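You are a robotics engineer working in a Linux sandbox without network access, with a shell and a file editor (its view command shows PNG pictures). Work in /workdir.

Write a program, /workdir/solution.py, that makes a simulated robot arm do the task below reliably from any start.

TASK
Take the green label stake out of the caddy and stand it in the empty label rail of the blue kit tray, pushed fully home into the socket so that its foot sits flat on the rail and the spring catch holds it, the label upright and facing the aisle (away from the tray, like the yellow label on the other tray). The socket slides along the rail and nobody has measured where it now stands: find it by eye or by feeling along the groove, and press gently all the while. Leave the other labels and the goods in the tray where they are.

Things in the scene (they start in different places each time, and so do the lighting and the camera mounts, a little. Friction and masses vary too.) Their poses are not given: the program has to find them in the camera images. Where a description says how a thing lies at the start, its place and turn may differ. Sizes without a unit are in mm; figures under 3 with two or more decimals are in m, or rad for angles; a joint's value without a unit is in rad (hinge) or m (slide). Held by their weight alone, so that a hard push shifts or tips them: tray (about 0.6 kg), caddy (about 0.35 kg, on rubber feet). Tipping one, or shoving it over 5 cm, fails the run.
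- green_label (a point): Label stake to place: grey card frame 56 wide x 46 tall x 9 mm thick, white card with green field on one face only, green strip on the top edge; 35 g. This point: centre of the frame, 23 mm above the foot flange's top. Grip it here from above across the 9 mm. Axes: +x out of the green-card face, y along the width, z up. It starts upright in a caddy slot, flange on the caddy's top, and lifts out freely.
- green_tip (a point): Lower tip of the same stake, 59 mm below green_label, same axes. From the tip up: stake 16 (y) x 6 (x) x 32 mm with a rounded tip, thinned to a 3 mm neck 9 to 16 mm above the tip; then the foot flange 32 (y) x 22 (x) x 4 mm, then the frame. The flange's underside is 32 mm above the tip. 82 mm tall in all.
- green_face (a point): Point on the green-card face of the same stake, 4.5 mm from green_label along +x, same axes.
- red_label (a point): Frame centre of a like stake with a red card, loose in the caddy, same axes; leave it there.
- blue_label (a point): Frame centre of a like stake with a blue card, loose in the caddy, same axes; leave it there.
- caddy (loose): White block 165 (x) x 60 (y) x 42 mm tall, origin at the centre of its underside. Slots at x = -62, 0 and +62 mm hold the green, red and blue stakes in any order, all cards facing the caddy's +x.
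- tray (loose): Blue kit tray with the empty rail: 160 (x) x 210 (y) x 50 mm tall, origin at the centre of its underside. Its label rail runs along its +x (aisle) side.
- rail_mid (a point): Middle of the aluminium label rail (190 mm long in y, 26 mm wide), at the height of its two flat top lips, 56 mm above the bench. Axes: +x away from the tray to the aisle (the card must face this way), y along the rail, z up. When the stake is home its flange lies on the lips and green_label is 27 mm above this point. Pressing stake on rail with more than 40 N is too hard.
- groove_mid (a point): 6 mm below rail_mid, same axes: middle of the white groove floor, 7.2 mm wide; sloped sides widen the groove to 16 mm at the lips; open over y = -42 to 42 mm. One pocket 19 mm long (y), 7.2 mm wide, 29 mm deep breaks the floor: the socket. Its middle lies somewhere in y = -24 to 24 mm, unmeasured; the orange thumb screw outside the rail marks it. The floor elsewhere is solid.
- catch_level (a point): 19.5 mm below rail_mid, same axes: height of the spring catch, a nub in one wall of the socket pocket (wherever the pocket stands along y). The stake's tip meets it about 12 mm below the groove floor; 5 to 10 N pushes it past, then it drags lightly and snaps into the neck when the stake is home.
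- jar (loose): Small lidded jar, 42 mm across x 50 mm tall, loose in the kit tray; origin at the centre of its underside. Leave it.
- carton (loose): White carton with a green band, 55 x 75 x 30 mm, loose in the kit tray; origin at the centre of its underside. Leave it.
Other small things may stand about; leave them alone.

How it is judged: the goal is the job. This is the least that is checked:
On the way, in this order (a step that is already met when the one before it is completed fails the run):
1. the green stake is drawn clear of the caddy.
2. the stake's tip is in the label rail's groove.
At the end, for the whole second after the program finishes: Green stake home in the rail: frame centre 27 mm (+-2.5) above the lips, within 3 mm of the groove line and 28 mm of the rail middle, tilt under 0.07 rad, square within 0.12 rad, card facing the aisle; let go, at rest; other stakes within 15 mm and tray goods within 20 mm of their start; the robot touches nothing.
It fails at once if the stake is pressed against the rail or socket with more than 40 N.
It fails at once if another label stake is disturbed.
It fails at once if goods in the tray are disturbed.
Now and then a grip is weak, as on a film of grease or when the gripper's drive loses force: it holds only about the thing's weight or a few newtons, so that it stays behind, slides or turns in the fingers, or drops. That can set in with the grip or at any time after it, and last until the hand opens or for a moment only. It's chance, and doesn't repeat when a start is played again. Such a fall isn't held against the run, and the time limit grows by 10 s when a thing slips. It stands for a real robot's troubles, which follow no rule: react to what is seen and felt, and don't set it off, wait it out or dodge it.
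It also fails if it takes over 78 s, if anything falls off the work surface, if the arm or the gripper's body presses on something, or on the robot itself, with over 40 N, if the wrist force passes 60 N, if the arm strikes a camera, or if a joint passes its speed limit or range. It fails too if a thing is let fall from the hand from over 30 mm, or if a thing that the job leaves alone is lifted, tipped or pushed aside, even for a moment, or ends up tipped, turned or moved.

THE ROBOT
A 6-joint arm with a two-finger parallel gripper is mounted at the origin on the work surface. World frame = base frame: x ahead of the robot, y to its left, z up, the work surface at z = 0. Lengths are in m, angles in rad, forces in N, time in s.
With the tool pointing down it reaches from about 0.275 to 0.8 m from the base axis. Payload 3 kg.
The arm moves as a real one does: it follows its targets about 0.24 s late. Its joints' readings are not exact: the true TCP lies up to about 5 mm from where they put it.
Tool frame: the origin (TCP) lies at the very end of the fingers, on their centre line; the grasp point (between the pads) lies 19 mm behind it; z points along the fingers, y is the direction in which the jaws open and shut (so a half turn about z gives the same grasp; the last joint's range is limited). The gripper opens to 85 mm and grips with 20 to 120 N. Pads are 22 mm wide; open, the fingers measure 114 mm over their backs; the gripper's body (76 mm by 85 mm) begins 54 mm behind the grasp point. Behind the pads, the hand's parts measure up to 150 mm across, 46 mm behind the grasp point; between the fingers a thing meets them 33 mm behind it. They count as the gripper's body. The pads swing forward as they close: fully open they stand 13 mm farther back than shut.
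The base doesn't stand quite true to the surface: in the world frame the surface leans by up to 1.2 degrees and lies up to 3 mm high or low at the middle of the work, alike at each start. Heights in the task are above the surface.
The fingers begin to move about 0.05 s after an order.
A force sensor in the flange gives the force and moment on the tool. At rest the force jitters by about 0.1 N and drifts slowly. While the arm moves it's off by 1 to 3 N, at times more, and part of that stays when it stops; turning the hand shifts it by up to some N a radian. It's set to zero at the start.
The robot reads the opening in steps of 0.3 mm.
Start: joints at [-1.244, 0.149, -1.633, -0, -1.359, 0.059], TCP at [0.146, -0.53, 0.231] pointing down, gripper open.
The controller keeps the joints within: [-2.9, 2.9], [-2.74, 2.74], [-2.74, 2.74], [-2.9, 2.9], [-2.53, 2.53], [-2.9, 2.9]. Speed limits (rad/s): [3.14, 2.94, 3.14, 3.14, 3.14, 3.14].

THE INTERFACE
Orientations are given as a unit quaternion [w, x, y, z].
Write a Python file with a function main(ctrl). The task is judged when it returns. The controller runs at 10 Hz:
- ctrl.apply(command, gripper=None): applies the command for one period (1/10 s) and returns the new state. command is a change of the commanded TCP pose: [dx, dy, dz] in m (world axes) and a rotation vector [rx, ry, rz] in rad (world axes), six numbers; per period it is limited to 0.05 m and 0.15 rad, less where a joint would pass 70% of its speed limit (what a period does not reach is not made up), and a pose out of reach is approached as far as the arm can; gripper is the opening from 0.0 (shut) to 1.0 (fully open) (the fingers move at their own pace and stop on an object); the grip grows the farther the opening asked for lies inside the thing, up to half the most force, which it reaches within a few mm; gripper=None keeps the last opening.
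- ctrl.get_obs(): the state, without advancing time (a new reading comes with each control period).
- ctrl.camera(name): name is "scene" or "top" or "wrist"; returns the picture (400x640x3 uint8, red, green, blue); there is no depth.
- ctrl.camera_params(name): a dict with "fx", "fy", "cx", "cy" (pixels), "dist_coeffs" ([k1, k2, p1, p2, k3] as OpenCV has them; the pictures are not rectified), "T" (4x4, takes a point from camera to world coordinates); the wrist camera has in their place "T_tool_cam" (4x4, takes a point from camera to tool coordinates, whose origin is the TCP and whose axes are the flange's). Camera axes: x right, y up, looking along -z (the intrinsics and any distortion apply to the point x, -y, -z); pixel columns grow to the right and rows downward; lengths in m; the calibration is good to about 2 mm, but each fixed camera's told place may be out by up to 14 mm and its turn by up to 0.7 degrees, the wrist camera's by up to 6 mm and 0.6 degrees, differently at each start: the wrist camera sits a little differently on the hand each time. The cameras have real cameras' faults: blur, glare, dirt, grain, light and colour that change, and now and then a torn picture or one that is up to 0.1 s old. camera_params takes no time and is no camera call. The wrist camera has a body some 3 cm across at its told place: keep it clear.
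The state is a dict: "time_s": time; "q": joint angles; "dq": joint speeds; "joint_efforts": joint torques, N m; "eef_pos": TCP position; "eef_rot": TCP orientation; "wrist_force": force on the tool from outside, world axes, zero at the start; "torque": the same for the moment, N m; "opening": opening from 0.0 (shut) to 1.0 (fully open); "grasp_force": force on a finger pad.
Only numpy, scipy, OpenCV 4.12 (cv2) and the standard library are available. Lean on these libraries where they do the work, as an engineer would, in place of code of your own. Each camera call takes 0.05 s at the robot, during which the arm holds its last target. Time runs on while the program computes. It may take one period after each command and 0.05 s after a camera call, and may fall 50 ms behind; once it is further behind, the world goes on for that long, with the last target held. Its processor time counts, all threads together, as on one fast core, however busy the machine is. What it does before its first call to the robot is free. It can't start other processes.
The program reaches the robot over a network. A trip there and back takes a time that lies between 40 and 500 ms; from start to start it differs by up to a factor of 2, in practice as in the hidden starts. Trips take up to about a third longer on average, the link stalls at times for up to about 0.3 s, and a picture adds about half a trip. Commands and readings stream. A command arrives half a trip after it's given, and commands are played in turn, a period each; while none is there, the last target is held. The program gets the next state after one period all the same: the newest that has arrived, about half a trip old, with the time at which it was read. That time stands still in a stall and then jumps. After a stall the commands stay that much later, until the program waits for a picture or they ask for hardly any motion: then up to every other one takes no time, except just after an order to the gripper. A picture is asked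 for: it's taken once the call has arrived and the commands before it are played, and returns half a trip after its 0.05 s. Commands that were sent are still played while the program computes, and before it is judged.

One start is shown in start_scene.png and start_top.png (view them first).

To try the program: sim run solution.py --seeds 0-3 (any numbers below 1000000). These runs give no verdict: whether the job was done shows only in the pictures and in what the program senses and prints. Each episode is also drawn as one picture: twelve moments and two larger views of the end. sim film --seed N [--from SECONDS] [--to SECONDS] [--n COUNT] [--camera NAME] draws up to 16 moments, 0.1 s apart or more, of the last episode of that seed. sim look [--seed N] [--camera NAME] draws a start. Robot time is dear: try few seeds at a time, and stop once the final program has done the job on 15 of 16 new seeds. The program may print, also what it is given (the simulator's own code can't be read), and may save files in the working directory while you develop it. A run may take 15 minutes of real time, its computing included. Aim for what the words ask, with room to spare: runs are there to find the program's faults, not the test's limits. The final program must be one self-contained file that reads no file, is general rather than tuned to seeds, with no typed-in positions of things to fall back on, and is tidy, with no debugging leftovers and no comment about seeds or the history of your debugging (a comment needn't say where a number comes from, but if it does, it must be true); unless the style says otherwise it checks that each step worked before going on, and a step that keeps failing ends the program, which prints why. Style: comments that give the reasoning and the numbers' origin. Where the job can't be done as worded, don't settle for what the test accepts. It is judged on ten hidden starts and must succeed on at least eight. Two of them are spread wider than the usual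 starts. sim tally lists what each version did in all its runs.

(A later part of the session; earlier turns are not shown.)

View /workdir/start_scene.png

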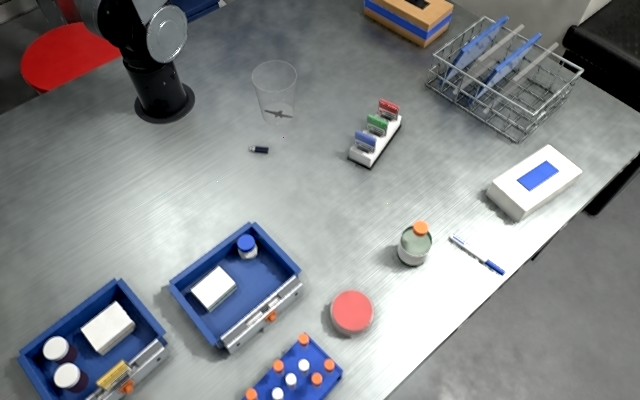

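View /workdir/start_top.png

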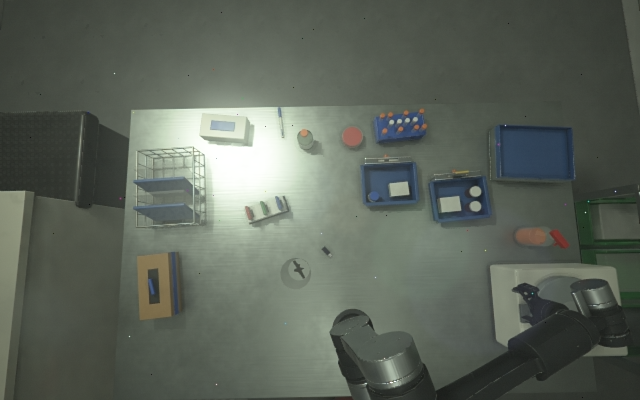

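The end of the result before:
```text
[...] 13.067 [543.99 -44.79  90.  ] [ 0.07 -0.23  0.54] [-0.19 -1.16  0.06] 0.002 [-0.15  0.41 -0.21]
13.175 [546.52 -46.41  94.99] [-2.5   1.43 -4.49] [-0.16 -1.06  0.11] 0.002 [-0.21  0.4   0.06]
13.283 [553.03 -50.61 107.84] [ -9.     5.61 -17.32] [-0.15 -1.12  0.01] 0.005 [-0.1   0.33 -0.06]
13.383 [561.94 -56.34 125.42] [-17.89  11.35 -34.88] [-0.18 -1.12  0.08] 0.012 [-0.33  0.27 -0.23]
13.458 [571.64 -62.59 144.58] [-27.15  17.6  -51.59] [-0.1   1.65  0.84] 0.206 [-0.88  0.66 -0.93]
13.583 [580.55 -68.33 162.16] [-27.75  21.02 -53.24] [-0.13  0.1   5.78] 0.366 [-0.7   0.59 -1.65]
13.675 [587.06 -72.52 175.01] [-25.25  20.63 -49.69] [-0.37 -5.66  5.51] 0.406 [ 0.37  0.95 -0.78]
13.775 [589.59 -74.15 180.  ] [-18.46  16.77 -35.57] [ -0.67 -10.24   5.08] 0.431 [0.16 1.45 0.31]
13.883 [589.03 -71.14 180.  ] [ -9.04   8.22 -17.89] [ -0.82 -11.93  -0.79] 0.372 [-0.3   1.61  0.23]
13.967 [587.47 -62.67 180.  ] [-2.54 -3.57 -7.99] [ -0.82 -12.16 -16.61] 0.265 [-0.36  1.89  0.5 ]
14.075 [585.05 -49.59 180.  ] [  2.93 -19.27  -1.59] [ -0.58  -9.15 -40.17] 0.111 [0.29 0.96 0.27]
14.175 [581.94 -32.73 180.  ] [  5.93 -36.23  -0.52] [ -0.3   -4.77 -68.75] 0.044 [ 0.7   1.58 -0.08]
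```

```bash
cd /workdir; cat > vis.py <<'E'
from base import *
MM=1e-3
def channel(rgb,name):
    r,g,b=np.moveaxis(rgb,-1,0)
    if name=='light': return np.log((r+2*g+b)/4+15)
    s=np.maximum(np.maximum(r,g),b)+20
    if name=='green': return (g-(r+b)/2-np.abs(r-b)/2)/s
    if name=='blue': return (b-np.maximum(r,g))/s
    if name=='red': return (r-np.maximum(g,b)-np.abs(g-b))/s
    if name=='orange': return np.minimum(r-g,2*(g-b))/s
    if name=='warm': return (r-b)/s
class View:
    def __init__(s,im,lens,T,tool=None):
        s.im=cv2.medianBlur(im,3).astype(np.float32); s.lens=lens; s.T=T; s.tool=tool
    def pixels(s,P): return project(s.lens,s.T,P)
    def sample(s,P,name):
        uv=s.pixels(P).astype(np.float32)
        return channel(cv2.remap(s.im,uv.reshape(-1,uv.shape[-2],2),None,cv2.INTER_LINEAR,borderMode=cv2.BORDER_REPLICATE),name).reshape(uv.shape[:-1])
    def patch(s,T,xs,ys,z,name):
        X,Y=np.meshgrid(xs,ys,indexing='ij')
        return s.sample(apply(T,np.dstack([X,Y,np.full(X.shape,z)])),name)

def moved(T,v):
    return T@pose(Rot.from_rotvec(v[3:]).as_matrix(),v[:3])

def find_bar(view,T,bar,reach):
    centre,axis,width,length,name,sign=bar
    step=0.2*MM; n=np.eye(3)[axis]; t=np.eye(3)[1-axis]
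    half=round(width/2/step); slack=6; k=half+round(reach/step)+slack+8
    s=np.arange(-k,k+1)*step
    P=centre+s[:,None,None]*n+np.linspace(-length/2,length/2,7)[:,None]*t
    d=sign*ndimage.gaussian_filter1d(view.sample(apply(T,P),name).mean(1),2.5,order=1)/step*MM
    rise=ndimage.maximum_filter1d(d,slack+1); fall=ndimage.maximum_filter1d(-d,slack+1)
    c=np.arange(half+slack+8,len(s)-half-slack-8)
    score=np.sqrt(np.maximum(rise[c-half],0)*np.maximum(fall[c+half],0))
    best=c[score.argmax()]
    if score.max()<0.02: return None
    edges=[]
    for i,e in ((best-half,d),(best+half,-d)):
        i=i-slack+e[i-slack:i+slack+1].argmax()
        w=np.maximum(e[i-5:i+6]-0.6*e[i],0)
        edges.append(w@s[i-5:i+6]/w.sum())
    at=centre+n*np.mean(edges)
    uv,uv2=view.pixels(apply(T,[at,at+t*MM]))
    along=(uv2-uv)/np.linalg.norm(uv2-uv)
    return dict(P=np.array(centre),uv=uv,n=np.array([-along[1],along[0]]),w=edges[1]-edges[0],sc=score.max(),bar=bar)

def resid(lens,Tc,T,m):
    return ((project(lens,Tc,apply(T,[k['P'] for k in m]))-[k['uv'] for k in m])*[k['n'] for k in m]).sum(1)

def fit_bars(view,T,bars):
    for reach in (3*MM,1.5*MM):
        m=[k for k in (find_bar(view,T,b,reach) for b in bars) if k]
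        if len(m)<4: return None
        f=lambda v:np.r_[resid(view.lens,view.T,moved(T,np.r_[v[:2],0,0,0,v[2]]),m),v*[20,20,1]]
        v=least_squares(f,np.zeros(3),loss='cauchy',x_scale=[MM,MM,.01]).x
        T=moved(T,np.r_[v[:2],0,0,0,v[2]])
    return T,m

def see_rail(view,T):
    xs=np.arange(-45,46)*MM; ys=np.arange(-60,61,2)*MM
    best=(0,)
    for a in np.radians(np.arange(-12,12.1,1.5)):
        Ta=moved(T,[0,0,0,0,0,a])
        p=np.clip(view.patch(Ta,xs,ys,0,'blue'),0.03,0.2).mean(1)
        d=-ndimage.gaussian_filter1d(p,1,order=1)
        if d.max()>best[0]: best=(d.max(),moved(Ta,[xs[d.argmax()]+13*MM,0,0,0,0,0]))
    if len(best)<2: return None
    T=best[1]
    ys=np.arange(-70,71)*MM
    p=np.clip(view.patch(T,np.arange(18,29)*MM,ys,-16*MM,'orange')-0.06,0,0.15).mean(0)
    p=ndimage.gaussian_filter1d(p,4)
    if p.max()<0.01: return None
    T=moved(T,[0,ys[p.argmax()],0,0,0,0])
    bars=[(np.array([0,y,-6])*MM,0,7.2*MM,5*MM,'light',1) for y in (-14,14)]
    ys=np.arange(-70,71)*MM
    floor=view.patch(T,np.arange(-2,3)*MM,ys,-6*MM,'light').mean(0)
    side=view.patch(T,np.array([-6,6])*MM,ys,-3*MM,'light').mean(0)
    c=np.convolve(np.clip(floor-side,0,.15)*(np.abs(ys)>10*MM)+0.1*(np.abs(ys)<=10*MM),np.ones(81),'same')
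    mid=ys[46+c[46:95].argmax()]/MM
    bars=[(np.array([0,mid+y,-6])*MM,0,7.2*MM,8*MM,'light',1) for y in range(-33,34,11) if abs(mid+y)>14]
    bars+=[(np.array([0,mid+y,0])*MM,0,16*MM,10*MM,'light',-1) for y in (-82,-68,-54,54,68,82)]
    bars+=[(np.array([0,0,-6])*MM,1,19*MM,4*MM,'light',-1),(np.array([23,0,-16])*MM,1,14*MM,4*MM,'warm',1)]
    return fit_bars(view,T,bars)

def see_strip(view,T):
    # T: stake frame with origin at the middle of the top edge
    xs=np.arange(-32,33)*MM; ys=np.arange(-60,61)*MM
    best=(0,)
    k=np.zeros((15,61),np.float32); k[4:11,4:57]=1; k=k/k.sum()-(1-k)/(1-k).sum()
    for a in np.radians(np.arange(-18,18.1,3)):
        Ta=moved(T,[0,0,0,0,0,a])
        c=cv2.matchTemplate(np.clip(view.patch(Ta,xs,ys,0,'green'),0,0.3),k.astype(np.float32),cv2.TM_CCORR)
        i,j=np.unravel_index(c.argmax(),c.shape)
        if c[i,j]>best[0]: best=(c[i,j],moved(Ta,[xs[i+7]-1.5*MM,ys[j+30],0,0,0,0]))
    if best[0]<0.03: return None
    T=best[1]
    eye=apply(np.linalg.inv(T),view.T[:3,3])
    bars=[(np.array([1.5,y,0])*MM,0,6*MM,8*MM,'green',1) for y in (-20,-10,0,10,20)]
    bars+=[(np.array([x,0,0])*MM,1,52*MM,1.5*MM,'green',1) for x in (0.5,2.5)]
    if abs(eye[1])<25*MM:
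        bars+=[(np.array([x,0,-46])*MM,1,32*MM,2*MM,'light',-1) for x in (-8.5,8.5) if eye[0]*np.sign(x)>-8*MM]
    return fit_bars(view,T,bars)

def bundle(lens,bodies,sights):
    names=list(bodies); nb=len(names)
    sig=np.r_[[4*MM]*3,[.007]*3,np.tile([.05,.05,.01,.015,.015,.5],nb),[0.2*MM]*(2*len(sights))]
    def unpack(x):
        x=x*sig
        return moved(lens['T_tool_cam'],x[:6]),{n:moved(bodies[n],x[6+6*i:12+6*i]) for i,n in enumerate(names)},x[6+6*nb:].reshape(-1,2)
    def f(x,raw=False):
        M,B,sh=unpack(x)
        r=[resid(lens,pose(p=[*s,0])@tool@M,B[n],m) for (n,tool,m),s in zip(sights,sh)]
        if raw: return r
        r=np.concatenate(r)/0.3
        return np.r_[r/(1+(r/2)**2)**.25,x]
    sol=least_squares(f,np.zeros(len(sig)),max_nfev=25,ftol=1e-4)
    cov=np.sqrt(np.diag(np.linalg.inv(sol.jac.T@sol.jac)))*sig
    return unpack(sol.x),f(sol.x,True),sol.x*sig,cov
E
cat > t3.py <<'E'
import pickle,glob,time
from vis import *
np.set_printoptions(precision=2,suppress=True,linewidth=200)
for f in sorted(glob.glob('d/e1*')):
    D=pickle.load(open(f,'rb')); L=D['wrist'][1]; g,a,rail,ty=D['coarse']
    yaw=wrap(2*(a+np.pi/2))/2
    B={'rail':pose(rot_z(ty),rail+[0,0,.056]),'stake':pose(rot_z(yaw-np.pi/2),np.r_[g,.092])}
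    S=[]
    for n,im,T,o in D['shots'][:9]:
        t=time.process_time()
        v=View(im,L,T@L['T_tool_cam'])
        n='rail' if n=='rail' else 'stake'
        r=(see_rail if n=='rail' else see_strip)(v,B[n])
        if r is None: print('none');continue
        print(n,r[0][:3,3]*1e3,np.degrees(np.arctan2(r[0][1,0],r[0][0,0])).round(2),'%.3f'%(time.process_time()-t))
        print('   w',np.array([k['w'] for k in r[1]])*1e3,'\n   sc',np.array([k['sc'] for k in r[1]]))
        S.append((n,T,r[1]))
    t=time.process_time()
    (M,B,sh),r,x,cov=bundle(L,B,S)
    print(time.process_time()-t)
    for k in r: print(k)
    print(x[:18].reshape(3,6)*1e3,cov[:18].reshape(3,6)*1e3,sh.T*1e3,sep='\n')
E
python3 t3.py
```

```text
rail [590.69 -86.97  56.  ] -14.62 0.028
   w [ 7.28  7.42  7.5   7.44  7.43 17.07 16.6  16.53 16.76 16.9  16.88 17.45 14.82] 
   sc [0.14 0.15 0.16 0.15 0.13 0.08 0.09 0.09 0.09 0.08 0.08 0.14 0.12]
rail [589.9  -87.91  56.  ] -14.55 0.018
   w [ 7.54  7.57  7.52  7.54  7.34 16.98 16.82 16.84 16.86 17.91 15.52] 
   sc [0.17 0.16 0.16 0.17 0.16 0.06 0.11 0.1  0.09 0.15 0.13]
rail [590.78 -86.78  56.  ] -14.52 0.024
   w [ 7.39  7.34  7.26  7.27  7.14 16.82 16.51 16.5  16.66 16.51 16.31 16.82 14.35] 
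   sc [0.17 0.17 0.16 0.14 0.13 0.07 0.08 0.09 0.11 0.1  0.1  0.14 0.13]
rail [585.88 -82.93  56.  ] -14.6 0.018
   w [ 7.22  7.3   7.28  7.11 16.81 16.74 16.88 16.72 16.58 16.46 16.84 14.19] 
   sc [0.14 0.15 0.15 0.13 0.1  0.11 0.12 0.14 0.17 0.2  0.21 0.14]
stake [544.89 151.58  92.  ] -73.49 0.020
   w [ 7.28  7.2   6.11  6.12  6.22 52.4  52.21] 
   sc [0.09 0.09 0.08 0.08 0.09 0.08 0.08]
stake [544.38 151.92  92.  ] -73.84 0.022
   w [ 7.04  6.86  6.25  6.    6.32 52.59 52.63] 
   sc [0.08 0.09 0.1  0.09 0.1  0.09 0.09]
stake [544.9  152.33  92.  ] -74.51 0.016
   w [ 5.98  6.05  5.94  6.05  5.91 52.72 52.7  32.37] 
   sc [0.09 0.09 0.08 0.09 0.09 0.1  0.11 0.06]
stake [544.5  151.33  92.  ] -74.25 0.018
   w [ 6.3   6.27  6.32  6.33  6.25 52.74 52.71 32.44] 
   sc [0.12 0.12 0.13 0.13 0.13 0.12 0.12 0.11]
stake [551.11 150.49  92.  ] -74.16 0.016
   w [ 6.64  6.84  6.72  6.22  6.39 52.6  52.8  32.22] 
   sc [0.13 0.13 0.12 0.1  0.11 0.12 0.12 0.14]
0.2598437530000002
[ 0.    0.07 -0.    0.02 -0.04 -0.04  0.16  0.11 -0.05 -0.06 -0.07  0.23 -0.06]
[-0.04 -0.02  0.    0.01  0.03  0.04  0.1   0.05 -0.01  0.15 -0.64]
[-0.04 -0.06 -0.06 -0.04 -0.01 -0.04  0.21  0.11  0.04  0.02 -0.01  0.68 -0.59]
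[ 0.1   0.03  0.02  0.04 -0.14 -0.19 -0.27  0.08 -0.    0.01  0.57 -0.48]
[-0.4  -0.71  0.42  0.19 -0.14  0.01  0.05]
[-0.36 -0.16  0.17  0.18 -0.03 -0.03 -0.07]
[ 0.26  0.16 -0.07 -0.08 -0.1  -0.07 -0.05  0.17]
[ 0.17  0.11  0.05 -0.06 -0.06 -0.07  0.   -0.22]
[-0.07  0.11 -0.09  0.2  -0.14  0.21  0.1  -0.02]
[[ -0.7    4.2    0.48  -1.23   2.99   4.58]
 [  2.03  -7.6    3.04 -16.96 -14.31 -75.12]
 [  8.2    0.43   0.78  -4.27   0.92  18.09]]
[[ 0.41  1.    3.36  2.29  2.02  2.25]
 [ 0.17  0.28  3.61  8.6   8.94  2.3 ]
 [ 0.15  0.17  3.5   3.45 14.95  3.54]]
[[ 0.01  0.13  0.05 -0.19 -0.06  0.04  0.03  0.2  -0.2 ]
 [-0.06  0.07 -0.03  0.03  0.12  0.09 -0.08 -0.08 -0.05]]
rail [594.53 -57.67  56.  ] 15.26 0.018
   w [ 7.19  7.39  7.39  7.11 17.1  17.08 17.01 16.81 16.8  16.65 17.73 15.09] 
   sc [0.17 0.19 0.19 0.18 0.12 0.13 0.16 0.15 0.15 0.14 0.24 0.14]
rail [594.53 -58.69  56.  ] 15.3 0.018
   w [ 7.47  7.48  7.33  7.24  7.22 16.59 16.8  16.94 17.2  16.94 16.66 17.97 15.6 ] 
   sc [0.18 0.18 0.18 0.18 0.18 0.04 0.09 0.1  0.17 0.17 0.16 0.23 0.16]
rail [594.46 -57.23  56.  ] 15.43 0.019
   w [ 7.14  7.22  7.27  7.19  7.18 17.07 16.88 16.84 16.23 16.02 15.78 18.09 14.63] 
   sc [0.18 0.18 0.18 0.18 0.18 0.13 0.15 0.17 0.18 0.21 0.22 0.31 0.17]
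rail [594.79 -50.21  56.  ] 15.35 0.018
   w [ 6.55  6.73  6.4   6.98  7.23 16.57 16.62 16.69 15.97 15.53 15.27 18.15 14.14] 
   sc [0.1  0.1  0.09 0.13 0.16 0.15 0.17 0.2  0.21 0.25 0.26 0.24 0.18]
stake [566.84 384.9   92.  ] -119.82 0.016
   w [ 7.77  5.7   5.83  8.11  8.21 52.2  52.28] 
   sc [0.05 0.05 0.05 0.06 0.06 0.07 0.07]
stake [567.28 385.29  92.  ] -118.13 0.016
   w [ 6.03  5.48  5.43  5.59  5.48 52.04 51.87] 
   sc [0.04 0.05 0.06 0.07 0.07 0.07 0.07]
stake [567.71 385.98  92.  ] -118.35 0.016
   w [ 5.65  5.65  5.66  5.72  5.69 52.39 52.42 34.07] 
   sc [0.09 0.09 0.08 0.08 0.08 0.12 0.11 0.09]
stake [567.61 385.15  92.  ] -118.52 0.016
   w [ 5.97  5.9   5.92  5.87  5.84 52.15 52.25 32.69] 
   sc [0.11 0.12 0.11 0.12 0.12 0.1  0.1  0.07]
stake [562.98 380.72  92.  ] -118.6 0.016
   w [ 6.48  6.49  6.46  6.59  6.59 52.03 52.02 32.55] 
   sc [0.11 0.12 0.11 0.11 0.11 0.1  0.1  0.09]
0.18173539800000005
[ 0.12  0.03  0.07  0.03  0.1   0.02  0.07 -0.12 -0.06 -0.22  0.35 -0.26]
[ 0.18  0.14  0.15  0.1   0.09  0.01 -0.17 -0.14 -0.04 -0.03 -0.09  0.31 -1.09]
[ 0.06  0.02  0.04 -0.03 -0.02 -0.05 -0.12 -0.03  0.1   0.05  0.04  0.01 -0.  ]
[ 0.2   0.14 -0.4  -0.17 -0.03 -0.07 -0.08 -0.07  0.03  0.05  0.04 -0.17  0.2 ]
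[-0.72  0.44  0.24 -1.02 -1.23 -0.17 -0.08]
[-0.3   0.09  0.11 -0.06 -0.04  0.02  0.14]
[ 0.29  0.15  0.08 -0.06 -0.12 -0.12 -0.16  0.72]
[-0.17 -0.02  0.06  0.13  0.18 -0.11 -0.18  0.08]
[ 0.01 -0.07  0.06 -0.01  0.01  0.22  0.2  -0.19]
[[  4.29   2.15  -0.11  -0.55   1.28  -4.45]
 [  3.83  -8.89   3.3  -13.64   2.55   2.49]
 [  1.98   7.25   0.42  15.8    0.82  23.42]]
[[ 0.41  1.    3.36  2.35  2.07  2.27]
 [ 0.16  0.25  3.61  8.88  8.7   2.36]
 [ 0.15  0.16  3.5   3.7  14.96  3.59]]
[[ 0.01  0.1   0.06 -0.18  0.23 -0.05 -0.09  0.08 -0.16]
 [-0.02  0.07  0.01 -0.06  0.16  0.14 -0.19 -0.2   0.09]]
```

```bash
cd /workdir; cat > act.py <<'E'
def yaw_of(T): return np.arctan2(T[1,0],T[0,0])
def wrist_yaw(T):
    az=np.arctan2(T[1,3],T[0,3]); return az+wrap(yaw_of(T)-az)
class Robot:
    def __init__(s,c):
        s.c=c; s.o=c.get_obs(); s.cmd=s.tool(); s.lens=c.camera_params('wrist'); s.mount=s.lens['T_tool_cam']
    def tool(s):
        return pose(Rot.from_quat(s.o['eef_rot'],scalar_first=True).as_matrix(),s.o['eef_pos'])
    def step(s,T=None,g=None):
        T=s.cmd if T is None else T
        d=np.r_[T[:3,3]-s.cmd[:3,3],Rot.from_matrix(T[:3,:3]@s.cmd[:3,:3].T).as_rotvec()]
        s.o=s.c.apply(d,g); s.cmd=T.copy()
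    def move(s,T,g=None,v=0.35,w=1.35):
        A=s.cmd.copy(); d=T[:3,3]-A[:3,3]
        turn=wrist_yaw(T)-wrist_yaw(A)
        r=Rot.from_matrix(A[:3,:3].T@rot_z(-turn)@T[:3,:3]).as_rotvec()
        n=int(np.ceil(15*max(np.linalg.norm(d)/v,np.hypot(turn,2*np.linalg.norm(r))/w,0.25)))
        for i in range(1,n+1):
            u=i/n; u=u*u*(3-2*u)
            s.step(pose(rot_z(u*turn)@A[:3,:3]@Rot.from_rotvec(u*r).as_matrix(),A[:3,3]+u*d),g)
    def wait(s,n,g=None):
        for i in range(n): s.step(None,g)
    def settle(s):
        s.wait(3)
        for i in range(20):
            if np.abs(s.o['dq']).max()<0.02 and np.linalg.norm(s.o['eef_pos']-s.cmd[:3,3])<3*MM: break
            s.step()
    def look(s):
        s.settle(); im=s.c.camera('wrist'); s.o=s.c.get_obs()
        return View(im,s.lens,s.tool()@s.mount,s.tool())
    def aim(s,P,yaw,dist,pitch=0,side=0):
        R=down(yaw)@Rot.from_rotvec([0,pitch,0]).as_matrix()
        eye=P+R@[side,0,-dist]
        return pose(R,eye-R@s.mount[:3,3])

def main(ctrl):
    np.set_printoptions(precision=2,suppress=True,linewidth=200)
    R=Robot(ctrl)
    v=[(colours(ctrl.camera(n)),ctrl.camera_params(n)) for n in ('scene','top')]
    _,g,a,ri,bi=find_caddy(v)
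    f=max(find_tray(v),key=lambda f:f[0]*min(f[1],10)/(5+f[2])); ty=f[4]
    B={'rail':pose(rot_z(ty),np.r_[f[3],.056]+rot_z(ty)@[0.093,0,0])}
    S=[]
    def see(name,T):
        R.move(T); v=R.look(); B[name],m=(see_rail if name=='rail' else see_strip)(v,B[name]); S.append((name,v.tool,m)); return v
    see('rail',R.aim(B['rail'][:3,3],ty,.20))
    ty=yaw_of(B['rail'])
    see('rail',R.aim(B['rail'][:3,3],ty+np.pi/2,.18))
    see('rail',pose(down(ty+np.pi/2),B['rail'][:3,3]+[0,0,.075]))
    yaw=wrap(2*(a+np.pi/2))/2
    B['stake']=pose(rot_z(yaw-np.pi/2),np.r_[g,.092])
    see('stake',R.aim(B['stake'][:3,3],yaw,.185))
    yaw=yaw_of(B['stake'])+np.pi/2
    see('stake',R.aim(B['stake'][:3,3],yaw,.18,pitch=-0.4))
    see('stake',pose(down(yaw),B['stake'][:3,3]+[0,0,.025]+down(yaw)@[0,-.015,0]))
    (M,B,sh),r,x,cov=bundle(R.lens,B,S); R.mount=M
    for k in r: print(k)
    print(x[:18].reshape(3,6)*1e3,cov[:18].reshape(3,6)*1e3,sh.T*1e3,sep='\n')
    print(B['rail'][:3,3]*1e3,B['stake'][:3,3]*1e3,B['rail'][:3,2]*1e3,B['stake'][:3,2]*1e3,R.o['time_s'])
    G=pose(down(np.pi/2),[0,0,-.042])
    ctrl.note(B=B,M=M)
    R.move(B['stake']@pose(p=[0,0,.05])@G,0.35); R.wait(2)
    R.move(B['stake']@G,v=.08); R.settle(); R.look()
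    for i in range(10): R.step(None,0.); print('close',R.o['opening']*85,R.o['grasp_force'],R.o['wrist_force'])
    R.look()
    R.move(B['stake']@pose(p=[0,0,.09])@G,v=.1); R.look()
    top=lambda h,y=0: B['rail']@pose(p=[0,y,h+.082])@G
    R.move(top(.07)); R.move(top(.006),v=.12); R.look(); ctrl.camera('scene')
    for y,h0 in ((0.016,-0.002),(0,0)):
        R.move(top(.004,y));R.move(top(h0,y)); R.settle(); R.wait(2); f0=R.o['wrist_force'].copy(); h=h0
        while h>-.036:
            F=B['rail'][:3,:3].T@(R.o['wrist_force']-f0)
            tip=apply(np.linalg.inv(B['rail'])@R.tool(),[0,0,.04])
            print('%.2f %.1f'%(R.o['time_s'],h*1e3),tip*1e3,F)
            if F[2]>(6 if y else 13): break
            h-=.0002 if y else .0003; R.step(top(h,y))
        for i in range(6): R.step(); print('   ',apply(np.linalg.inv(B['rail'])@R.tool(),[0,0,.04])*1e3,B['rail'][:3,:3].T@(R.o['wrist_force']-f0))
        if y: R.move(top(.004,y))
    R.look(); R.wait(6,0.4); R.move(top(.04)); R.look(); ctrl.camera('scene')
E
cat > rec.py <<'E'

import pickle as _pk, time as _tm
_main=main
class _Rec:
    def __init__(s,c): s.c=c; s.D={'shots':[],'log':[],'params':{n:c.camera_params(n) for n in ('scene','top','wrist')}}
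    def get_obs(s): return s.c.get_obs()
    def camera_params(s,n): return s.c.camera_params(n)
    def note(s,**k): s.D.update(k)
    def camera(s,n):
        im=s.c.camera(n); o=s.c.get_obs()
        s.D['shots'].append((n,im,pose(Rot.from_quat(o['eef_rot'],scalar_first=True).as_matrix(),o['eef_pos']),o)); return im
    def apply(s,d,g=None):
        o=s.c.apply(d,g); s.D['log'].append((np.array(d),g,o)); return o
def main(ctrl):
    r=_Rec(ctrl)
    try: _main(r)
    finally:
        n='d/r_%d.pkl'%int(_tm.time()*100%1e8); print(n)
        _pk.dump(r.D,open(n,'wb'))
E
(cat base.py; tail -n +2 vis.py; cat act.py rec.py) > e2.py; sim run e2.py --seeds 3
```

```text
seed 3: ran (45.9 s, 0.28 s of it while the program computed)
  peaks (forces smoothed over 0.04 s; joint_speed as a share of its limit): {'wrist_N': 23.2, 'joint_speed': 0.58}
  printed:
    [-0.18 -0.03 -0.03  0.02  0.08 -0.07 -0.04 -0.01  0.18  0.07 -0.01 -0.17  0.16]
    [-0.03  0.04  0.06  0.07  0.14  0.09  0.07  0.03 -0.13 -0.12 -0.13 -0.11  0.16]
    [-0.05 -0.02 -0.01 -0.03  0.03  0.08  0.   -0.09 -0.02 -0.01  0.05  0.27 -0.39]
    [ 0.14  0.09 -0.14 -0.05  0.16 -0.04  0.02 -0.26  0.27]
    [ 0.01 -0.04 -0.2  -0.03 -0.01  0.03 -0.01]
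    [ 0.35 -0.3  -0.05  0.11 -0.01 -0.04  0.04]
    [[ 0.59 -0.22 -3.07  0.9   1.4   0.21]
     [ 0.99  1.64  4.78 -3.71 -2.07  0.36]
     [ 0.55  0.94  1.48 -0.12 -0.07  1.8 ]]
    [[ 0.93  1.18  0.79  5.57  4.47  3.09]
     [ 0.22  0.29  1.63  8.67  9.44  2.83]
     [ 0.28  0.33  0.79  6.81 14.97  4.38]]
    [[-0.    0.04 -0.04  0.    0.   -0.  ]
     [ 0.   -0.02  0.02 -0.14  0.19 -0.05]]
    [ 592.17 -131.14   60.78] [523.22 277.58  93.48] [ -2.23   3.62 999.99] [   0.12    0.06 1000.  ] 14.2417
    close 29.695257611241217 0.0 [-1.86  0.03 -0.28]
    close 23.857728337236537 0.0 [-1.89 -0.04 -0.39]
    close 10.406030444964872 0.4130119364708662 [-1.97  0.52  0.07]
    close 8.375585480093678 59.940428137779236 [-2.56 -0.66  4.04]
    close 8.375585480093678 59.943859577178955 [-2.33 -0.34  4.07]
    close 8.375585480093678 59.94368076324463 [-2.36 -0.35  3.89]
    close 8.375585480093678 59.94445860385895 [-2.52 -0.18  4.  ]
    close 8.375585480093678 59.943612813949585 [-2.5  -0.6   4.07]
    close 8.375585480093678 59.944056272506714 [-2.34 -0.35  4.01]
    close 8.375585480093678 59.94365215301514 [-2.32 -0.27  4.14]
    25.57 -2.0 [ 0.33 15.63 -0.5 ] [0. 0. 0.]
    25.67 -2.2 [ 0.32 15.69 -0.6 ] [ 0.19 -0.29  0.14]
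    25.77 -2.4 [ 0.34 15.67 -0.62] [ 0.3  -0.24  0.24]
    25.86 -2.6 [ 0.38 15.69 -0.6 ] [ 0.16 -0.36  0.17]
    25.97 -2.8 [ 0.38 15.64 -0.67] [ 0.32 -0.17 -0.01]
    26.07 -3.0 [ 0.43 15.65 -0.71] [ 0.02 -0.09 -0.12]
    26.16 -3.2 [ 0.49 15.66 -0.76] [ 0.2  -0.05 -0.  ]
    26.27 -3.4 [ 0.52 15.66 -0.85] [-0.12  0.15  0.  ]
    26.37 -3.6 [ 0.55 15.67 -0.93] [-0.07 -0.04 -0.14]
    26.47 -3.8 [ 0.63 15.63 -0.96] [0.02 0.21 0.2 ]
    26.57 -4.0 [ 0.63 15.66 -1.21] [-0.18  0.    0.21]
    26.66 -4.2 [ 0.45 15.71 -2.07] [0.22 0.2  0.33]
    26.77 -4.4 [ 0.29 15.69 -2.8 ] [ 0.1  -0.37  0.02]
    26.85 -4.6 [ 0.3  15.7  -3.03] [ 0.16 -0.34 -0.06]
    26.97 -4.8 [ 0.35 15.7  -3.25] [ 0.36 -0.31  0.39]
    27.06 -5.0 [-0.2  15.84 -3.9 ] [ 0.34 -0.53  0.07]
    27.17 -5.2 [-0.25 15.8  -4.15] [ 0.19 -0.57  0.13]
    27.27 -5.4 [-0.19 15.8  -4.33] [ 0.02 -0.56  0.39]
    27.37 -5.6 [-0.13 15.77 -4.47] [ 0.17 -0.69  0.32]
    27.47 -5.8 [-0.02 15.8  -4.6 ] [-0.14 -0.44  0.01]
    27.57 -6.0 [ 0.01 15.76 -4.67] [-0.63 -0.39  1.14]
    27.67 -6.2 [ 0.02 15.79 -4.76] [-1.05 -0.47  2.79]
    27.77 -6.4 [ 0.11 15.74 -4.77] [-1.53 -0.37  4.32]
    27.87 -6.6 [ 0.12 15.76 -4.9 ] [-2.21 -0.5   6.71]
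        [ 0.15 15.76 -4.91] [-2.03 -0.47  8.07]
        [ 0.23 15.74 -4.94] [-2.59 -0.41  8.94]
        [ 0.3  15.69 -5.02] [-2.56  0.15  9.45]
        [ 0.34 15.72 -5.04] [-2.61  0.12  9.54]
        [ 0.38 15.68 -5.02] [-2.52  0.27  9.75]
        [ 0.4  15.69 -5.03] [-2.43  0.14  9.66]
    30.17 0.0 [-0.54 -0.14  2.3 ] [0. 0. 0.]
    30.27 -0.3 [ 0.24 -0.31  2.33] [-0.01 -0.02 -0.72]
    30.37 -0.6 [ 0.33 -0.32  2.27] [ 0.05 -0.05 -0.91]
    30.46 -0.9 [ 0.56 -0.35  2.33] [ 0.04 -0.35 -0.84]
    30.57 -1.2 [ 0.51 -0.38  1.6 ] [-0.32 -0.28 -1.01]
    30.67 -1.5 [ 0.41 -0.35  0.7 ] [-0.2  -0.13 -0.67]
    30.77 -1.8 [ 0.48 -0.38  0.26] [-0.16 -0.01 -0.32]
    30.87 -2.1 [ 0.51 -0.38 -0.03] [-0.3   0.09 -0.51]
    30.96 -2.4 [ 0.69 -0.39 -0.2 ] [-0.24  0.11 -0.07]
    31.07 -2.7 [ 0.81 -0.4  -0.46] [-0.25 -0.06 -0.38]
    31.17 -3.0 [ 0.92 -0.44 -0.63] [-0.22 -0.32 -0.3 ]
    31.26 -3.3 [ 1.01 -0.48 -0.84] [-0.26  0.01 -0.69]
    31.36 -3.6 [ 1.12 -0.49 -0.99] [-0.15 -0.13 -0.96]
    31.48 -3.9 [ 1.27 -0.51 -1.24] [-0.34  0.07 -0.55]
    31.57 -4.2 [ 1.37 -0.55 -1.44] [-0.23 -0.15 -0.46]
    31.67 -4.5 [ 1.52 -0.55 -1.63] [-0.23 -0.22 -0.51]
    31.75 -4.8 [ 1.24 -0.51 -2.08] [ 0.08 -0.67 -0.46]
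    31.87 -5.1 [ 0.38 -0.35 -3.14] [-0.38 -0.54 -0.57]
    31.97 -5.4 [ 0.24 -0.27 -3.58] [ 0.07 -0.29 -0.9 ]
    32.07 -5.7 [ 0.16 -0.3  -3.92] [ 0.26  0.1  -0.79]
    32.17 -6.0 [ 0.09 -0.24 -4.27] [-0.02 -0.28 -0.71]
    32.27 -6.3 [ 0.07 -0.26 -4.55] [-0.06 -0.2  -0.87]
    32.37 -6.6 [ 0.04 -0.3  -4.93] [-0.53 -0.57 -0.97]
    32.47 -6.9 [ 0.02 -0.23 -5.23] [-0.55 -0.22 -0.61]
    32.57 -7.2 [ 0.03 -0.27 -5.52] [-0.69 -0.56 -0.7 ]
    32.67 -7.5 [ 0.01 -0.23 -5.84] [-0.54 -0.64 -0.6 ]
    32.76 -7.8 [ 0.05 -0.24 -6.07] [-0.58 -0.45 -0.46]
    32.86 -8.1 [ 0.04 -0.24 -6.42] [-0.24 -0.44 -0.41]
    32.95 -8.4 [ 0.03 -0.24 -6.67] [-0.14 -0.6  -0.12]
    33.07 -8.7 [ 0.02 -0.27 -7.04] [-0.05  0.05 -0.11]
    33.17 -9.0 [ 0.07 -0.24 -7.28] [-0.19  0.13 -0.19]
    33.27 -9.3 [ 0.03 -0.26 -7.68] [-0.01  0.03 -0.05]
    33.37 -9.6 [ 0.02 -0.23 -7.91] [-0.01 -0.24 -0.24]
    33.47 -9.9 [ 0.04 -0.22 -8.24] [-0.29 -0.58 -0.37]
    33.57 -10.2 [ 0.04 -0.23 -8.56] [-0.01 -0.62 -0.44]
    33.67 -10.5 [ 0.04 -0.23 -8.84] [-0.42 -0.12 -0.89]
    33.76 -10.8 [ 0.06 -0.19 -9.1 ] [-0.2  -0.29 -0.76]
    33.86 -11.1 [ 0.01 -0.25 -9.41] [-0.19  0.13 -0.74]
    33.97 -11.4 [ 0.02 -0.21 -9.75] [-0.17 -0.09 -0.72]
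    34.06 -11.7 [ 0.03 -0.21 -9.99] [-0.17 -0.24 -0.92]
    34.17 -12.0 [  0.11  -0.25 -10.28] [-0.23 -0.04 -0.57]
    34.27 -12.3 [  0.01  -0.22 -10.69] [ 0.03  0.04 -0.76]
    34.36 -12.6 [  0.02  -0.24 -10.93] [ 0.2   0.06 -0.43]
    34.47 -12.9 [  0.05  -0.24 -11.18] [ 0.03  0.27 -0.55]
    34.55 -13.2 [ -0.01  -0.23 -11.51] [ 0.49 -0.05 -0.67]
    34.67 -13.5 [  0.04  -0.23 -11.85] [ 0.05  0.05 -0.64]
    34.76 -13.8 [  0.    -0.23 -12.13] [ 0.29 -0.03 -1.  ]
    34.87 -14.1 [  0.05  -0.22 -12.42] [ 0.15 -0.21 -0.75]
    34.98 -14.4 [  0.06  -0.23 -12.76] [ 0.11 -0.13 -0.55]
    35.07 -14.7 [  0.04  -0.17 -13.04] [-0.17 -0.18 -0.83]
    35.17 -15.0 [  0.05  -0.22 -13.3 ] [-0.15 -0.37 -0.93]
    35.27 -15.3 [  0.05  -0.23 -13.62] [-0.26 -0.26 -0.88]
    35.37 -15.6 [  0.07  -0.24 -13.89] [ 0.24 -0.41 -0.21]
    35.47 -15.9 [  0.06  -0.22 -14.21] [-0.11 -0.25 -0.26]
    35.58 -16.2 [  0.04  -0.21 -14.57] [-0.24 -0.22 -0.32]
    35.67 -16.5 [  0.06  -0.21 -14.81] [ 0.4  -0.59 -0.26]
    35.76 -16.8 [  0.04  -0.18 -15.09] [ 0.09 -0.64 -0.13]
    35.86 -17.1 [  0.05  -0.18 -15.39] [ 0.36 -0.68 -0.5 ]
    35.95 -17.4 [  0.05  -0.21 -15.65] [ 0.03 -0.45 -0.07]
    36.07 -17.7 [ -0.    -0.22 -16.05] [ 0.11 -0.45 -0.37]
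    36.17 -18.0 [  0.04  -0.21 -16.32] [-0.4  -0.3  -0.61]
    36.27 -18.3 [  0.05  -0.17 -16.63] [-0.13 -0.35 -0.56]
    36.37 -18.6 [  0.03  -0.19 -16.94] [-0.5  -0.06 -0.4 ]
    36.46 -18.9 [  0.05  -0.2  -17.23] [-0.74 -0.17 -0.3 ]
    36.57 -19.2 [  0.06  -0.26 -17.51] [-0.23 -0.09  0.08]
    36.67 -19.5 [  0.12  -0.39 -17.79] [-0.21  0.07  0.89]
    36.77 -19.8 [  0.15  -0.43 -17.89] [-0.26 -0.02  2.14]
    36.86 -20.1 [  0.18  -0.46 -18.05] [-0.91 -0.25  3.21]
    36.97 -20.4 [  0.2   -0.46 -18.29] [-1.34 -0.32  3.72]
    37.08 -20.7 [  0.18  -0.48 -18.98] [ 0.33 -0.12  3.17]
    37.17 -21.0 [  0.12  -0.45 -19.37] [ 1.28 -0.13  2.96]
    37.27 -21.3 [  0.1   -0.4  -19.68] [ 1.36 -0.28  2.98]
    37.37 -21.6 [  0.13  -0.43 -19.94] [ 1.55 -0.37  3.15]
    37.47 -21.9 [  0.15  -0.42 -20.23] [ 2.2  -0.34  2.7 ]
    37.55 -22.2 [  0.09  -0.45 -20.52] [ 2.46 -0.52  2.31]
    37.67 -22.5 [  0.11  -0.4  -20.86] [ 2.35 -0.55  1.97]
    37.75 -22.8 [  0.07  -0.43 -21.14] [ 2.06 -0.46  1.55]
    37.86 -23.1 [ -0.07  -0.37 -21.54] [ 1.74 -0.72  1.4 ]
    37.97 -23.4 [ -0.11  -0.36 -21.88] [ 1.49 -0.23  1.4 ]
    38.07 -23.7 [ -0.1   -0.35 -22.14] [ 1.66 -0.46  1.55]
    38.17 -24.0 [ -0.09  -0.34 -22.42] [ 1.29 -0.65  1.17]
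    38.27 -24.3 [ -0.08  -0.37 -22.71] [ 1.22 -1.    1.44]
    38.36 -24.6 [ -0.15  -0.36 -23.03] [ 1.26 -0.74  1.5 ]
    38.46 -24.9 [ -0.1   -0.34 -23.29] [ 1.36 -0.61  1.43]
    38.57 -25.2 [ -0.1   -0.36 -23.59] [ 1.4  -1.01  1.58]
    38.67 -25.5 [ -0.11  -0.34 -23.91] [ 1.35 -0.73  1.98]
    38.75 -25.8 [ -0.12  -0.39 -24.15] [ 1.67 -0.01  1.25]
    38.87 -26.1 [ -0.21  -0.76 -24.45] [ 0.97 -0.15  1.55]
    38.97 -26.4 [ -0.25  -0.74 -24.78] [ 0.8  -0.12  1.84]
    39.07 -26.7 [ -0.16  -0.75 -25.  ] [ 0.65 -0.31  2.26]
    39.17 -27.0 [ -0.24  -0.78 -25.36] [ 0.75 -0.4   2.27]
    39.25 -27.3 [ -0.21  -0.77 -25.63] [ 0.69 -0.07  2.35]
    39.37 -27.6 [ -0.2   -0.79 -25.94] [0.66 0.19 2.42]
    39.45 -27.9 [ -0.19  -0.78 -26.19] [ 0.74 -0.1   2.08]
    39.57 -28.2 [ -0.21  -0.75 -26.61] [ 0.55 -0.09  2.23]
    39.67 -28.5 [ -0.21  -0.79 -26.89] [ 0.52 -0.16  1.5 ]
    39.76 -28.8 [ -0.17  -0.76 -27.21] [ 0.38 -0.71  1.44]
    39.87 -29.1 [ -0.19  -0.26 -27.62] [-0.13 -1.2  -0.28]
    39.97 -29.4 [ -0.23   0.04 -28.02] [-0.35 -1.22 -0.66]
    40.07 -29.7 [ -0.22   0.08 -28.32] [-0.48 -0.6  -1.09]
    40.17 -30.0 [ -0.21   0.08 -28.58] [-0.73 -0.44 -0.96]
    40.27 -30.3 [ -0.16   0.07 -28.71] [-1.08 -0.39 -0.58]
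    40.37 -30.6 [ -0.15   0.06 -28.95] [-1.88 -0.51 -0.24]
    40.47 -30.9 [ -0.15   0.09 -29.21] [-1.66 -0.78 -0.18]
    40.56 -31.2 [ -0.16   0.04 -29.55] [-2.13 -1.03  0.1 ]
    40.67 -31.5 [ -0.14   0.08 -29.87] [-2.19 -0.87 -0.05]
    40.75 -31.8 [ -0.05   0.02 -30.13] [-2.39 -0.45  0.22]
    40.87 -32.1 [  0.03   0.05 -30.4 ] [-2.65 -0.07  1.77]
    40.97 -32.4 [  0.1    0.07 -30.46] [-3.3   0.34  4.52]
    41.08 -32.7 [  0.11   0.01 -30.52] [-4.3   1.06  8.22]
    41.17 -33.0 [  0.17  -0.01 -30.54] [-4.01  1.52 10.03]
    41.27 -33.3 [  0.25   0.04 -30.6 ] [-4.54  1.75 12.48]
    41.37 -33.6 [  0.32   0.   -30.61] [-4.45  2.59 14.54]
        [  0.37  -0.   -30.69] [-4.76  2.54 17.15]
        [  0.43  -0.06 -30.71] [-4.83  2.87 18.99]
        [  0.5   -0.03 -30.73] [-5.41  3.23 21.36]
        [  0.53  -0.08 -30.78] [-5.5   3.09 21.69]
        [  0.58  -0.11 -30.75] [-5.34  3.29 22.67]
        [  0.59  -0.04 -30.76] [-5.66  3.21 22.34]
    d/r_22673454.pkl
seed 3 drawn, picture: /workdir/pics/film_5_3.png
1 run
```

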